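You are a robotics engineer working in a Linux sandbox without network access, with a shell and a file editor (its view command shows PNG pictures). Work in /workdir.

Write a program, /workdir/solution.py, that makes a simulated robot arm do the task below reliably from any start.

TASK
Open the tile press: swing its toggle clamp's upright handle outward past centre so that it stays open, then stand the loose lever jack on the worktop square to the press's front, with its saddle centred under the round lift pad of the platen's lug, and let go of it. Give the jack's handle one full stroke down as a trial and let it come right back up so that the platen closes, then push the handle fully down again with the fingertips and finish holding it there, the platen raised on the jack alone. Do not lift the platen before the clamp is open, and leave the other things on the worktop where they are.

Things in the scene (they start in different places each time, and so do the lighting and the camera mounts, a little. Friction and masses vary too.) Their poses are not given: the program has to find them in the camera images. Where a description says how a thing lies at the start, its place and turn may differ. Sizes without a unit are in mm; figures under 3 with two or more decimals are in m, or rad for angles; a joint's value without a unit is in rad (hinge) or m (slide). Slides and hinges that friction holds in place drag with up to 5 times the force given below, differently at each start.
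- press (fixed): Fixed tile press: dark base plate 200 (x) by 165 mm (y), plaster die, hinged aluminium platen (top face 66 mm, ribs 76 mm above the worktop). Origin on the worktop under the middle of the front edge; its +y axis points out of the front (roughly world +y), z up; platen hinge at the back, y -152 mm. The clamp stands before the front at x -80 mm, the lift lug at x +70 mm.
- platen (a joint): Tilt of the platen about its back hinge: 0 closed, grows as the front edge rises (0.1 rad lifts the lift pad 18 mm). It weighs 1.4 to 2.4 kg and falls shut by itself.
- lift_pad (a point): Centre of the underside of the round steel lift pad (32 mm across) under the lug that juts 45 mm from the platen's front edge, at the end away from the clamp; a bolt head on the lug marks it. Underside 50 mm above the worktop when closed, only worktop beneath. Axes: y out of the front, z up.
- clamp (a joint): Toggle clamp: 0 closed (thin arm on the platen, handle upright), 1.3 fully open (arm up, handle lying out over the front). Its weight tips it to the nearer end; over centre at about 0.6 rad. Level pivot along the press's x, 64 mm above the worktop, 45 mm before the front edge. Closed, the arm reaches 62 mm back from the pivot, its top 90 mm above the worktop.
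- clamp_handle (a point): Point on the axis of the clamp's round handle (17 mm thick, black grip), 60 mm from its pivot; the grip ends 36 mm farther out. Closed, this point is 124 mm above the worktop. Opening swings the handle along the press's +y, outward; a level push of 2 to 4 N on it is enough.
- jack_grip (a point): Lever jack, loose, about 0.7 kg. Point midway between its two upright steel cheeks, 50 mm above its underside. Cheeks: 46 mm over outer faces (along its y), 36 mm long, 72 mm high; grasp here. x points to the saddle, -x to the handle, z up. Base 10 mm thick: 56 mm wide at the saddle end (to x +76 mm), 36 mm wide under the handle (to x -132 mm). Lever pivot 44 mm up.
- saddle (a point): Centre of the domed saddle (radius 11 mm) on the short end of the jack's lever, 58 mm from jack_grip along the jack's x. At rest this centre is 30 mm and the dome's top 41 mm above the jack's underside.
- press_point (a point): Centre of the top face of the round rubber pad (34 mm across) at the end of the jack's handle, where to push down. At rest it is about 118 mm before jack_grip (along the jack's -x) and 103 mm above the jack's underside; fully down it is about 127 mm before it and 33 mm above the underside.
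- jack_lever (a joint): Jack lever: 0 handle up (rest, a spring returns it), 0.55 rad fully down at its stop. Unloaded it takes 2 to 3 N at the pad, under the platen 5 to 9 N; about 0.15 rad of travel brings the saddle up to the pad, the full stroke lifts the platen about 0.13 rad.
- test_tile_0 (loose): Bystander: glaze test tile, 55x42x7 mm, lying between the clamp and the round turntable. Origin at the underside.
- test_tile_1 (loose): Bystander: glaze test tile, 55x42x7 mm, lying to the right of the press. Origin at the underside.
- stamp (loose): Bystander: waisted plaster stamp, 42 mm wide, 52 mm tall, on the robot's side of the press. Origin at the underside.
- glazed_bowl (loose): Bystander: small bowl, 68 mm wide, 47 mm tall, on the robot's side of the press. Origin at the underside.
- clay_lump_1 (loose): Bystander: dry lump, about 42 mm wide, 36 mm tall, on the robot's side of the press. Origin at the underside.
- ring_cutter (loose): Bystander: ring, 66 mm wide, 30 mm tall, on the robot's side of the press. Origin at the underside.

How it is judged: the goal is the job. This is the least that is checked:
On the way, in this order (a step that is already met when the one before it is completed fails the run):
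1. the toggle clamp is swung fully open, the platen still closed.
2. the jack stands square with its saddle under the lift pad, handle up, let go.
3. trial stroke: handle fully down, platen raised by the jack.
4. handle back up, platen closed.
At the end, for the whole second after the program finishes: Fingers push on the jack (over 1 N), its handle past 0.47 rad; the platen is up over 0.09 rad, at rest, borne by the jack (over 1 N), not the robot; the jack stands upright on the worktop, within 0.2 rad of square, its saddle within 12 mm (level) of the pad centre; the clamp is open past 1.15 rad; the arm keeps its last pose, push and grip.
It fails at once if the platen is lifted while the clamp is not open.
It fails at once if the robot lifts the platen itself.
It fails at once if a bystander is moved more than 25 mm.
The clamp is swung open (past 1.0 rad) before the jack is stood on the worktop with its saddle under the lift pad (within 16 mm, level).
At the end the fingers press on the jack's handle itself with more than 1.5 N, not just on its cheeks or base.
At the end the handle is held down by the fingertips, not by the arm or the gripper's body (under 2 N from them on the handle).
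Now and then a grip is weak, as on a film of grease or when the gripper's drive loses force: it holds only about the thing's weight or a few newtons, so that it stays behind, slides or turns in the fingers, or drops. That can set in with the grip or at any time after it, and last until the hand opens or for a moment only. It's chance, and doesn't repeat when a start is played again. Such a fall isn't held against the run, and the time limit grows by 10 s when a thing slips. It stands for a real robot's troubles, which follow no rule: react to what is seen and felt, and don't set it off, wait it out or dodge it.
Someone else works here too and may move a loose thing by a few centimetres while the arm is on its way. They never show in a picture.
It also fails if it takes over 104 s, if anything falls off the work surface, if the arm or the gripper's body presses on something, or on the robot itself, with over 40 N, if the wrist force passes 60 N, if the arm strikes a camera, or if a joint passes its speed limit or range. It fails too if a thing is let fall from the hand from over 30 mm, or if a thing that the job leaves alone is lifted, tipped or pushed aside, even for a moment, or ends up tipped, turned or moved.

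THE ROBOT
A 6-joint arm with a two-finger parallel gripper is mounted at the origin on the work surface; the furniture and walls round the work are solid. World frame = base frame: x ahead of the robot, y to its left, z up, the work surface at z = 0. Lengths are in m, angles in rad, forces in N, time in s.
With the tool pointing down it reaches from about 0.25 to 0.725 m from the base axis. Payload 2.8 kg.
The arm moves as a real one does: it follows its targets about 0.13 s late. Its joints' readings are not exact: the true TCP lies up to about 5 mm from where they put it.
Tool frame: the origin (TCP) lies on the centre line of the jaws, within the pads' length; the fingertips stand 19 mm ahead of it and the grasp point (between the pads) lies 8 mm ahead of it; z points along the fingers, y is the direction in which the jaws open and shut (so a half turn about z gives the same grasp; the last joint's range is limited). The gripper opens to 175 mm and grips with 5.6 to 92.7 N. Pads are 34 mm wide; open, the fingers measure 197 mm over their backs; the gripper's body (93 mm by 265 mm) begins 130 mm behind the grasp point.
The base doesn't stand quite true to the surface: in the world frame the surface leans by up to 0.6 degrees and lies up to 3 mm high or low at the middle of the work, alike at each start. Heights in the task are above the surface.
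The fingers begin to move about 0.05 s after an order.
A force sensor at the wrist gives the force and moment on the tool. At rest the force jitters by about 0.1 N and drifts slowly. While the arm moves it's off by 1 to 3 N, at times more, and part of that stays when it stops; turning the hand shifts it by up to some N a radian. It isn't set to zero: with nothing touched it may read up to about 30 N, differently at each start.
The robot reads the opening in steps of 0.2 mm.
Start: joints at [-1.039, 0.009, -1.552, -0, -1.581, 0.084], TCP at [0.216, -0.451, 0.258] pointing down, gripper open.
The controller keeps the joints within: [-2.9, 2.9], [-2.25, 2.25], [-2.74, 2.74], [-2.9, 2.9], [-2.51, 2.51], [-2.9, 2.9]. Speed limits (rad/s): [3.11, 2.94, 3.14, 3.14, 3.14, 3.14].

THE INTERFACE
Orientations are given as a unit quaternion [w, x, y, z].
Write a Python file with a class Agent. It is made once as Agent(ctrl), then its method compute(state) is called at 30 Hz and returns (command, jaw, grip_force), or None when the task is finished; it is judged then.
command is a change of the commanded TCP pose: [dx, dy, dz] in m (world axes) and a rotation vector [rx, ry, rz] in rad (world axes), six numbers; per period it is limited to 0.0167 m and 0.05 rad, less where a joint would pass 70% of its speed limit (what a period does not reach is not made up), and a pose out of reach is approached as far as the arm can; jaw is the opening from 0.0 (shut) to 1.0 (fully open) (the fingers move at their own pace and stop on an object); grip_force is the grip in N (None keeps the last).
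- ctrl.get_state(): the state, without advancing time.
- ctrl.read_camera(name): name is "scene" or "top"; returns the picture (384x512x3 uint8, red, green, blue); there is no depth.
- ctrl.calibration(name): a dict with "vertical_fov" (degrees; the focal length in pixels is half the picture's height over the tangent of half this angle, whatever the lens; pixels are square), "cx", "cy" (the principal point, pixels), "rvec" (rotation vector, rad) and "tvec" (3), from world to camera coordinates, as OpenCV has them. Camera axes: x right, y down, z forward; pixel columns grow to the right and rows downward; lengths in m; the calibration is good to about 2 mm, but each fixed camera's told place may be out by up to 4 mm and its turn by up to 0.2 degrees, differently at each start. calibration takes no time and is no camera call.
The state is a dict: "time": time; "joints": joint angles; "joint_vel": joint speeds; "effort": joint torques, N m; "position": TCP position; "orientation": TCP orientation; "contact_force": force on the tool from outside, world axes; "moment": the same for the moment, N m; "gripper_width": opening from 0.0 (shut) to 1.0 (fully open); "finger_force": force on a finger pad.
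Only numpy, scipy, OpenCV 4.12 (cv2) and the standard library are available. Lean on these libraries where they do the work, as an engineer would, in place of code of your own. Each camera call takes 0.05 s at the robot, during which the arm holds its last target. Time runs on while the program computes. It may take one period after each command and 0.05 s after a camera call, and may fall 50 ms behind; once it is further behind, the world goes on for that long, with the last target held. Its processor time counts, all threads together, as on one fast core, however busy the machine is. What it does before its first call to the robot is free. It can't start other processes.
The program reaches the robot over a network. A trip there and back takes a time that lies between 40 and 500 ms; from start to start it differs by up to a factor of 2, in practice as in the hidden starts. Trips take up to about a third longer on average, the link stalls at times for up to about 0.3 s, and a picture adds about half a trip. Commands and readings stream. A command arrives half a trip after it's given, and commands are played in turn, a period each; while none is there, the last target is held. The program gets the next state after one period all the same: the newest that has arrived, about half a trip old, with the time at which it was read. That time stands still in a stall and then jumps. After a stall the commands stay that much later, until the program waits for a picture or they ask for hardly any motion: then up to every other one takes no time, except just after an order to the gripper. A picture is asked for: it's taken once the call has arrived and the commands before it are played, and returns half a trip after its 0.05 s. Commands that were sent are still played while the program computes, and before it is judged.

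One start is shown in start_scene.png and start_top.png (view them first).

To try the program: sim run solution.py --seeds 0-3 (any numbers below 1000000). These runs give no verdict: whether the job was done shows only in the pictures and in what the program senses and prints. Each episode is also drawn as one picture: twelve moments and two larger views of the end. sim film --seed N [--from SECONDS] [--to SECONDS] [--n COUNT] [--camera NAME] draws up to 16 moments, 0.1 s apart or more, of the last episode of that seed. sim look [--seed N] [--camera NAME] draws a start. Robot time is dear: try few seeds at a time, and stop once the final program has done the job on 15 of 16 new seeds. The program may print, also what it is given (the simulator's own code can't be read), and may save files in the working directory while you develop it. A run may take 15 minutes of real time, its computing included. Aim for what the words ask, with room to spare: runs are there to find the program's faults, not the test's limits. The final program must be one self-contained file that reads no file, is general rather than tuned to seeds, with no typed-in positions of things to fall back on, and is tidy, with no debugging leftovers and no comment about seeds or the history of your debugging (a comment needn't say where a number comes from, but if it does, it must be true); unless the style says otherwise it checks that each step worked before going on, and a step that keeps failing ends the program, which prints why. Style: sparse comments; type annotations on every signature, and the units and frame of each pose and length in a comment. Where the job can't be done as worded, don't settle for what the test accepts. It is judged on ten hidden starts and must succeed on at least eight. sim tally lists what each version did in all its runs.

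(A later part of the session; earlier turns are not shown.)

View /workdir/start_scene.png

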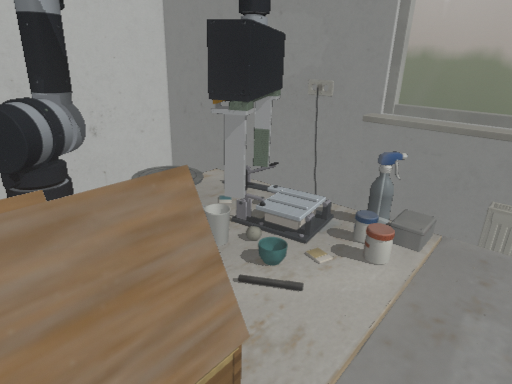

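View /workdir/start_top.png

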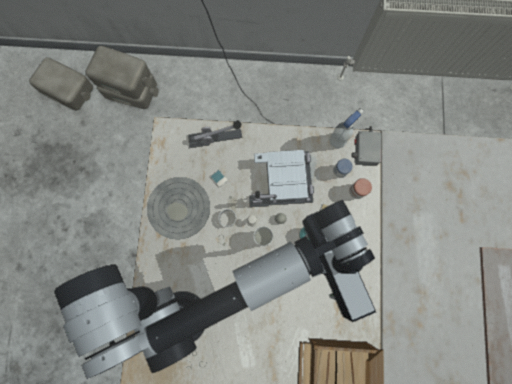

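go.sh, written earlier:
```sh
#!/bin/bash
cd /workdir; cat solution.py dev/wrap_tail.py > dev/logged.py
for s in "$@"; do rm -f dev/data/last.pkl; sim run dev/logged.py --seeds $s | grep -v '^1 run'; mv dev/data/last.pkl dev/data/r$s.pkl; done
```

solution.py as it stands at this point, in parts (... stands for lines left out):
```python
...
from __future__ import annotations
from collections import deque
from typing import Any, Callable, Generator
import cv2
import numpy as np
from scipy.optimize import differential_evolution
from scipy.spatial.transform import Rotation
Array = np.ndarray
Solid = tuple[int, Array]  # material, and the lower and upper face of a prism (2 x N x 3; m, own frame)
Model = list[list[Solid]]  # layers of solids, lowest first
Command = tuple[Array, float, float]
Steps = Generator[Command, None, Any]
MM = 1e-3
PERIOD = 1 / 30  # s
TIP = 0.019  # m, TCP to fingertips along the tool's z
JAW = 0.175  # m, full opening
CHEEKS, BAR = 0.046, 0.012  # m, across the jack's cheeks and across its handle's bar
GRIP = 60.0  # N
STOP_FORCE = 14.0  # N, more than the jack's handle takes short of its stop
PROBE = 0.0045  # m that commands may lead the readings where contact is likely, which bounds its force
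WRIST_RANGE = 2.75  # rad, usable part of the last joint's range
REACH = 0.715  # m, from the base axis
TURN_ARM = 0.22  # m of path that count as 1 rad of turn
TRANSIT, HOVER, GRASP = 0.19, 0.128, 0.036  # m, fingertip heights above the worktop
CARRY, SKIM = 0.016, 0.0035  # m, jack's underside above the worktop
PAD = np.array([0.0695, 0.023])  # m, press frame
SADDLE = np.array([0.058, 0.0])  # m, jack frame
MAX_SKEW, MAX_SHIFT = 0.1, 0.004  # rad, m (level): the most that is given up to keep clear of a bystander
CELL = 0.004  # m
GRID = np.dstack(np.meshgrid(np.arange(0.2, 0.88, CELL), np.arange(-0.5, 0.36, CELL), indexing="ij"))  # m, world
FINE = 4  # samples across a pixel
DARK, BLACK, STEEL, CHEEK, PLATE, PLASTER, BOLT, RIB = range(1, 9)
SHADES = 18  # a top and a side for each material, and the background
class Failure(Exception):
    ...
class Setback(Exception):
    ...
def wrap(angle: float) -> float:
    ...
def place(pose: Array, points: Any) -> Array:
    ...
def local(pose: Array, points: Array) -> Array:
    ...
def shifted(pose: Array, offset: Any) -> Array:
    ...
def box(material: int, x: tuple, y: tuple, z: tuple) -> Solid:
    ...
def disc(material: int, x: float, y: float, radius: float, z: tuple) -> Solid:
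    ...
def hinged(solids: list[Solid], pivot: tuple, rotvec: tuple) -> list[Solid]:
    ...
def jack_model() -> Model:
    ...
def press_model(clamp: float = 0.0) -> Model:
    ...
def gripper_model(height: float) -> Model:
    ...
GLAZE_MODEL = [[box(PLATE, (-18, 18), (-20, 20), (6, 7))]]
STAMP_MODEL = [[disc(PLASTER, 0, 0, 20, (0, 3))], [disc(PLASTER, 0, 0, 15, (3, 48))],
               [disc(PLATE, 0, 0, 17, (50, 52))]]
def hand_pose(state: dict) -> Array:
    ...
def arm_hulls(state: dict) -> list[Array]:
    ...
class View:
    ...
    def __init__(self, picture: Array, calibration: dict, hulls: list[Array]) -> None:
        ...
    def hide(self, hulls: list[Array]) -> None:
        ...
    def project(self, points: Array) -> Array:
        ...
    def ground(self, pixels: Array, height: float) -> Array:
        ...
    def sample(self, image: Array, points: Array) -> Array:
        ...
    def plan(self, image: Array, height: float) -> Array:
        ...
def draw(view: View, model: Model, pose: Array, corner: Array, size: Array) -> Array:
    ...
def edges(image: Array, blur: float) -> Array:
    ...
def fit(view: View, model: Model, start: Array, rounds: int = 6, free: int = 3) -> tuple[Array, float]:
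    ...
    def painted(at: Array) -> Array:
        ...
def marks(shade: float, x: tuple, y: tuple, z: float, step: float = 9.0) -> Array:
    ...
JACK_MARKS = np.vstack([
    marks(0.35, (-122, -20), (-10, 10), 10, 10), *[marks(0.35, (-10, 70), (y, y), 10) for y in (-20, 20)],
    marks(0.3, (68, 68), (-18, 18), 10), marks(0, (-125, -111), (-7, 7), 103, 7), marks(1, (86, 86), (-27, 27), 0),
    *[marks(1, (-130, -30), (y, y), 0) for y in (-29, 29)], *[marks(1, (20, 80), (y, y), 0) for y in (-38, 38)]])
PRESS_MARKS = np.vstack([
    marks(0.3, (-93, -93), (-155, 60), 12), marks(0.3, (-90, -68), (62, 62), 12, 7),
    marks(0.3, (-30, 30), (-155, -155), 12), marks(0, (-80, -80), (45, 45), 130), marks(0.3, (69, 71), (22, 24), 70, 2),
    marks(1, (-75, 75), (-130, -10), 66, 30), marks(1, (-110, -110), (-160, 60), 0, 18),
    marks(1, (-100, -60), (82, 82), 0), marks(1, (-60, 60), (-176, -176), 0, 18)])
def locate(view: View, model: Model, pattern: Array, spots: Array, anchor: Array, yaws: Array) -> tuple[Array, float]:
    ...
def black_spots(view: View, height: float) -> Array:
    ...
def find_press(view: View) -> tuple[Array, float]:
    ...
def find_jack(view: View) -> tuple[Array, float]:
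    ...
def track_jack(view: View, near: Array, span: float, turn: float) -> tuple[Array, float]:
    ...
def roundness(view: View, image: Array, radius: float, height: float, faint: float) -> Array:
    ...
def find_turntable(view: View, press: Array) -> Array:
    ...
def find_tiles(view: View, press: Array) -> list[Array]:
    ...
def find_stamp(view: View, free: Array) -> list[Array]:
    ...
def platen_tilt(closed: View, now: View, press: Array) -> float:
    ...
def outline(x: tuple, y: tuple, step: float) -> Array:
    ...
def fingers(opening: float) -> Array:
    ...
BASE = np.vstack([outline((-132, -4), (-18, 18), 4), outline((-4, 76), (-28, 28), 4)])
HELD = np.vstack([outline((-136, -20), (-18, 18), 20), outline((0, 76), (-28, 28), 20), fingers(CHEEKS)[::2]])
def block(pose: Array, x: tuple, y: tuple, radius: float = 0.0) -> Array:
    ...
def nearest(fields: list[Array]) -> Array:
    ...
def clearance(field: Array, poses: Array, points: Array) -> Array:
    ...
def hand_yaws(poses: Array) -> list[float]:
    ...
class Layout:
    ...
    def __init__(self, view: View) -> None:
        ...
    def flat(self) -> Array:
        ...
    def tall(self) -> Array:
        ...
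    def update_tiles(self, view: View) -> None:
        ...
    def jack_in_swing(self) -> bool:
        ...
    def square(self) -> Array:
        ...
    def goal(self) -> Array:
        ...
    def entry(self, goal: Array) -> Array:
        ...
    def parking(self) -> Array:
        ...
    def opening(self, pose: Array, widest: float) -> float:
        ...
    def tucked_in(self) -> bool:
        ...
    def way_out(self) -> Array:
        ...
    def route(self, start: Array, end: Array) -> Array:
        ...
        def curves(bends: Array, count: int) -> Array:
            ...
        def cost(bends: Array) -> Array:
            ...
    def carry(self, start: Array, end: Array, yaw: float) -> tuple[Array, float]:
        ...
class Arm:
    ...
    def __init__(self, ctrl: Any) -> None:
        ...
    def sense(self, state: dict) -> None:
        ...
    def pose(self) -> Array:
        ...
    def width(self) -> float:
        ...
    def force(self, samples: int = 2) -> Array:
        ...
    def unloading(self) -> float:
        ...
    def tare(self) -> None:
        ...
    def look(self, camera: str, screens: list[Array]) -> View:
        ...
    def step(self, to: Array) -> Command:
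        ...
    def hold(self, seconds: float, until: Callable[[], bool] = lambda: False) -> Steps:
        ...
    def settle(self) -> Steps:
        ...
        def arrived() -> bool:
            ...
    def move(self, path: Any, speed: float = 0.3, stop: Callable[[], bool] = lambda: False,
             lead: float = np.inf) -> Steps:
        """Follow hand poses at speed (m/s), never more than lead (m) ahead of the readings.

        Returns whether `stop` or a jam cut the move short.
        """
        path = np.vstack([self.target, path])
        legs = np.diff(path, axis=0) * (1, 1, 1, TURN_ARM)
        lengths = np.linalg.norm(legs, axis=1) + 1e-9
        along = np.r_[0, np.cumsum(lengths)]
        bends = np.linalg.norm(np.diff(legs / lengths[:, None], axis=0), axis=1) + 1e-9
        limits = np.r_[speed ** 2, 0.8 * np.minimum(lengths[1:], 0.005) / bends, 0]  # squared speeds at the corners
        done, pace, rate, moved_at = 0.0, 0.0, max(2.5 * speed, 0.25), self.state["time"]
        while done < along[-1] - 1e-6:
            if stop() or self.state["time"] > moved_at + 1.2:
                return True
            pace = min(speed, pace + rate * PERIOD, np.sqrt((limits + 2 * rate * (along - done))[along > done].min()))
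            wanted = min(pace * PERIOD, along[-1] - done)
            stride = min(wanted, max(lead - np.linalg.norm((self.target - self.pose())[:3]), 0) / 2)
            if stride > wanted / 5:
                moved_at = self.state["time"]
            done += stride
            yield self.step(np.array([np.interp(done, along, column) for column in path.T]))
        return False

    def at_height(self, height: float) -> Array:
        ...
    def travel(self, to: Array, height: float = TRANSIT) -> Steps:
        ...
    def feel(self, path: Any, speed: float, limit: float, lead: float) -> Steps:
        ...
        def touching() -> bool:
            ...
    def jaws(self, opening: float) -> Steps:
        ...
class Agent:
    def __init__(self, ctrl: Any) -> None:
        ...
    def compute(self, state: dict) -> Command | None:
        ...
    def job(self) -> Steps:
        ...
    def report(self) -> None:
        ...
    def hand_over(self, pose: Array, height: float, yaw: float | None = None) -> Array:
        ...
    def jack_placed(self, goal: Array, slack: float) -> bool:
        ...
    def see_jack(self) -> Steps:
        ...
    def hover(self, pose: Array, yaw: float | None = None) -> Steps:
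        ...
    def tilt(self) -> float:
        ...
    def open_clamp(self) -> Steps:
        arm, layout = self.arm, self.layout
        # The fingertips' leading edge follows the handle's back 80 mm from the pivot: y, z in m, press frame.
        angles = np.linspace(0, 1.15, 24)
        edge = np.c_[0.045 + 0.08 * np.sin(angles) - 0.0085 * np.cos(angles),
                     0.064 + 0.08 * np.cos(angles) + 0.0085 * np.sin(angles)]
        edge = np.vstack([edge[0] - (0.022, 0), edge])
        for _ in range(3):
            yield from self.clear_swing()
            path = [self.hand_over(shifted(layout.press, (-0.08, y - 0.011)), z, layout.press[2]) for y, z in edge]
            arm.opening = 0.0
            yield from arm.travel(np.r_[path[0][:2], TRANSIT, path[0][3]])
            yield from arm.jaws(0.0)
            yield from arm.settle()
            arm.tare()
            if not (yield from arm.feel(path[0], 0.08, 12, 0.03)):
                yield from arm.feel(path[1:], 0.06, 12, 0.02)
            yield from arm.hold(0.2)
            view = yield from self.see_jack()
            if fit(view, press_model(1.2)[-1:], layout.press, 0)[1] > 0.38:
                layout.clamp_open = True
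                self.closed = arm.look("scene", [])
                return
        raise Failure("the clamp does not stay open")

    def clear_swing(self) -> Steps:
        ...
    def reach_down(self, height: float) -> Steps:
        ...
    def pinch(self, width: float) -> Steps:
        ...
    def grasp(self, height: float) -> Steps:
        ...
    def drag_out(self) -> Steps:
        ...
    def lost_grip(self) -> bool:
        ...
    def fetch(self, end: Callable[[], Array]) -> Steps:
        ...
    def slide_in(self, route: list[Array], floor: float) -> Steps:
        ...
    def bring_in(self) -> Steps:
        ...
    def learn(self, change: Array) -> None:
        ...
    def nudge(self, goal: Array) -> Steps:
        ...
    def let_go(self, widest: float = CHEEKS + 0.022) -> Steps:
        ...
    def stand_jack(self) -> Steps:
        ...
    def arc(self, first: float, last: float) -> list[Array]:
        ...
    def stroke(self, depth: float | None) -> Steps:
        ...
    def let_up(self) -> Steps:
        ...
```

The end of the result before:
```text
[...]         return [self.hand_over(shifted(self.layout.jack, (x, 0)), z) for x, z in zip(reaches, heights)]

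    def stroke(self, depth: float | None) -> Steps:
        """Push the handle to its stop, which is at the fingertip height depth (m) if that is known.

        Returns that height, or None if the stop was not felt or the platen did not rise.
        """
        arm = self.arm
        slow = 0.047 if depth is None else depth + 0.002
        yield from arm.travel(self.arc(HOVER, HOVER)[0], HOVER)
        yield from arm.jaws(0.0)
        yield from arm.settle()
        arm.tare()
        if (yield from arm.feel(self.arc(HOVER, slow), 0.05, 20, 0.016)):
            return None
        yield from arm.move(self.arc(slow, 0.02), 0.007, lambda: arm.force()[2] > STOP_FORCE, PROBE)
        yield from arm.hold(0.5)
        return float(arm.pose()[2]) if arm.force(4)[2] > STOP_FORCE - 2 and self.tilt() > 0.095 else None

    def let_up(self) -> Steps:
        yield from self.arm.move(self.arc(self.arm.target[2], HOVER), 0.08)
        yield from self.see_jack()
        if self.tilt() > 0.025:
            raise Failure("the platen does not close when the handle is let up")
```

```bash
cd /workdir && python3 - <<'E'
s=open('solution.py').read()
a='''        done, pace, rate, moved_at = 0.0, 0.0, max(2.5 * speed, 0.25), self.state["time"]
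        while done < along[-1] - 1e-6:
            if stop() or self.state["time"] > moved_at + 1.2:
'''
b='''        done, pace, rate, jammed = 0.0, 0.0, max(2.5 * speed, 0.25), 0.0
        while done < along[-1] - 1e-6:
            if stop() or jammed > 1.3:
'''
assert a in s; s=s.replace(a,b)
a='''            if stride > wanted / 5:
                moved_at = self.state["time"]
'''
b='''            jammed = 0.0 if stride > wanted / 5 else jammed + PERIOD
'''
assert a in s; s=s.replace(a,b)
a='''            if fit(view, press_model(1.2)[-1:], layout.press, 0)[1] > 0.38:
'''
b='''            if max(fit(view, press_model(angle)[-1:], layout.press, 0)[1] for angle in (1.1, 1.2, 1.3)) > 0.38:
'''
assert a in s; s=s.replace(a,b)
open('solution.py','w').write(s)
E
sed -n 278,312p solution.py; cat dev/go.sh; cat dev/t11.py; sim tally | tail -30
```

```text
        weight = view.sample(clear, points)
        values, expected = (weight * (v - (weight * v).sum(1, keepdims=True) / (weight.sum(1, keepdims=True) + 1e-6))
                            for v in (view.sample(smooth, points), pattern[:, 3]))
        scores = (values * expected).sum(1) / (np.linalg.norm(values, axis=1) + 50)
        scores /= np.linalg.norm(expected, axis=1) + 1
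        ranked += [(scores[i], *origins[i], yaw) for i in np.argsort(-scores)[:3]]
    starts: list[Array] = []
    for _, *pose in sorted(ranked, reverse=True):
        if len(starts) < 3 and all(np.hypot(*(p[:2] - pose[:2])) > 0.012 or abs(wrap(p[2] - pose[2])) > 0.3
                                   for p in starts):
            starts.append(np.array(pose))
    free = 3 if len(yaws) > 1 else 2
    return fit(view, model, max((fit(view, model, s, 2, free) for s in starts), key=lambda f: f[1])[0], 4, free)


def black_spots(view: View, height: float) -> Array:
    """Level points (m, world) of the darkest spots over the work, taken to lie at a height (m)."""
    smooth = cv2.GaussianBlur(view.grey, (0, 0), 1.0)
    dark = (smooth < 0.62 * cv2.dilate(smooth, np.ones((15, 15)))) & (smooth < cv2.erode(smooth, np.ones((3, 3))) + 1.5)
    spots = view.ground(np.argwhere(dark & (view.clear > 0))[:, ::-1], height)
    return spots[(spots[:, 0] > 0.3) & (np.hypot(*spots.T) < 0.85)]


def find_press(view: View) -> tuple[Array, float]:
    """Pose and share of the press, sought from its clamp's black grip (m, press frame)."""
    return locate(view, press_model(), PRESS_MARKS, black_spots(view, 0.13), np.array([-0.08, 0.045]),
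                  np.arange(-0.6, 0.6, 0.04))


def find_jack(view: View) -> tuple[Array, float]:
    """Pose and share of the jack, sought from its black pad (m, jack frame)."""
    return locate(view, jack_model(), JACK_MARKS, black_spots(view, 0.103), np.array([-0.118, 0.0]),
                  np.arange(-np.pi, np.pi, 0.07))


#!/bin/bash
cd /workdir; cat solution.py dev/wrap_tail.py > dev/logged.py
for s in "$@"; do rm -f dev/data/last.pkl; sim run dev/logged.py --seeds $s | grep -v '^1 run'; mv dev/data/last.pkl dev/data/r$s.pkl; done
import sys,pickle,glob; sys.path.insert(0,'.')
from solution import *
o=[]
for s in sys.argv[1:]:
    D=pickle.load(open('dev/data/r%s.pkl'%s,'rb'))
    if not D.get('press'): continue
    p=D['press'][0]; S=[x for x in D['shots'] if x[0]=='top']
    T=[View(im,c,arm_hulls(st)) for n,im,c,st in S]
    print(s,end=' ')
    for t in (T[0],T[1],T[-1]): print([round(fit(t,press_model(a)[-1:],p,0)[1],2) for a in (.8,1.05,1.3)],end=' ')
    a,b=find_tiles(T[0],p),find_tiles(T[-1],p)
    print('tile moved',[((place(x,(-.0095,0))-place(y,(-.0095,0)))*1e3).round(1) for x,y in zip(a,b)],[round(wrap(4*(x[2]-y[2]))/4,2) for x,y in zip(a,b)])
    X,Y=np.meshgrid(np.arange(.13,-.24,-.0012),np.arange(.33,-.06,-.0012),indexing='ij')
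    A,B=(t.sample(t.picture,place(p,np.dstack([X,Y,0*X+.007]))) for t in (T[0],T[-1]))
    im=np.vstack([B,np.clip(128+2*(B-A),0,255)]).astype(np.uint8); cv2.putText(im,s,(5,20),0,.7,(255,255,0),2); o.append(im)
o+=[o[0]*0]*(-len(o)%6)
cv2.imwrite('/tmp/m.png',np.vstack([np.hstack(o[i:i+6]) for i in range(0,len(o),6)])[...,::-1])
version 1, dev/probe.py: 1 runs, on seeds 11; peak wrist force 2 N, highest fall 0 mm, largest shift of a thing to be left alone 0 mm
version 2, dev/snap.py: 10 runs, on seeds 0-9; peak wrist force 0 N, highest fall 0 mm, largest shift of a thing to be left alone 0 mm
version 3, dev/logged.py: 1 runs, on seeds 3; peak wrist force 14 N, highest fall 0 mm, largest shift of a thing to be left alone 0 mm
version 4, dev/logged.py: 1 runs, on seeds 4; peak wrist force 24 N, highest fall 0 mm, largest shift of a thing to be left alone 0 mm
version 5, dev/logged.py: 3 runs, on seeds 0,44,47; peak wrist force 24 N, highest fall 0 mm, largest shift of a thing to be left alone 0 mm
version 6, dev/logged.py: 5 runs, on seeds 23-24,37,46,62; peak wrist force 26 N, highest fall 1 mm, largest shift of a thing to be left alone 0 mm
version 7, dev/logged.py: 4 runs, on seeds 20,46,81,92; peak wrist force 26 N, highest fall 0 mm, largest shift of a thing to be left alone 2 mm
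version 8, dev/inject.py: 1 runs, on seeds 8; peak wrist force 25 N, highest fall 1 mm, largest shift of a thing to be left alone 0 mm
version 9, dev/logged.py: 4 runs, on seeds 200-203; peak wrist force 26 N, highest fall 0 mm, largest shift of a thing to be left alone 0 mm
The program as it stands hasn't run.
```

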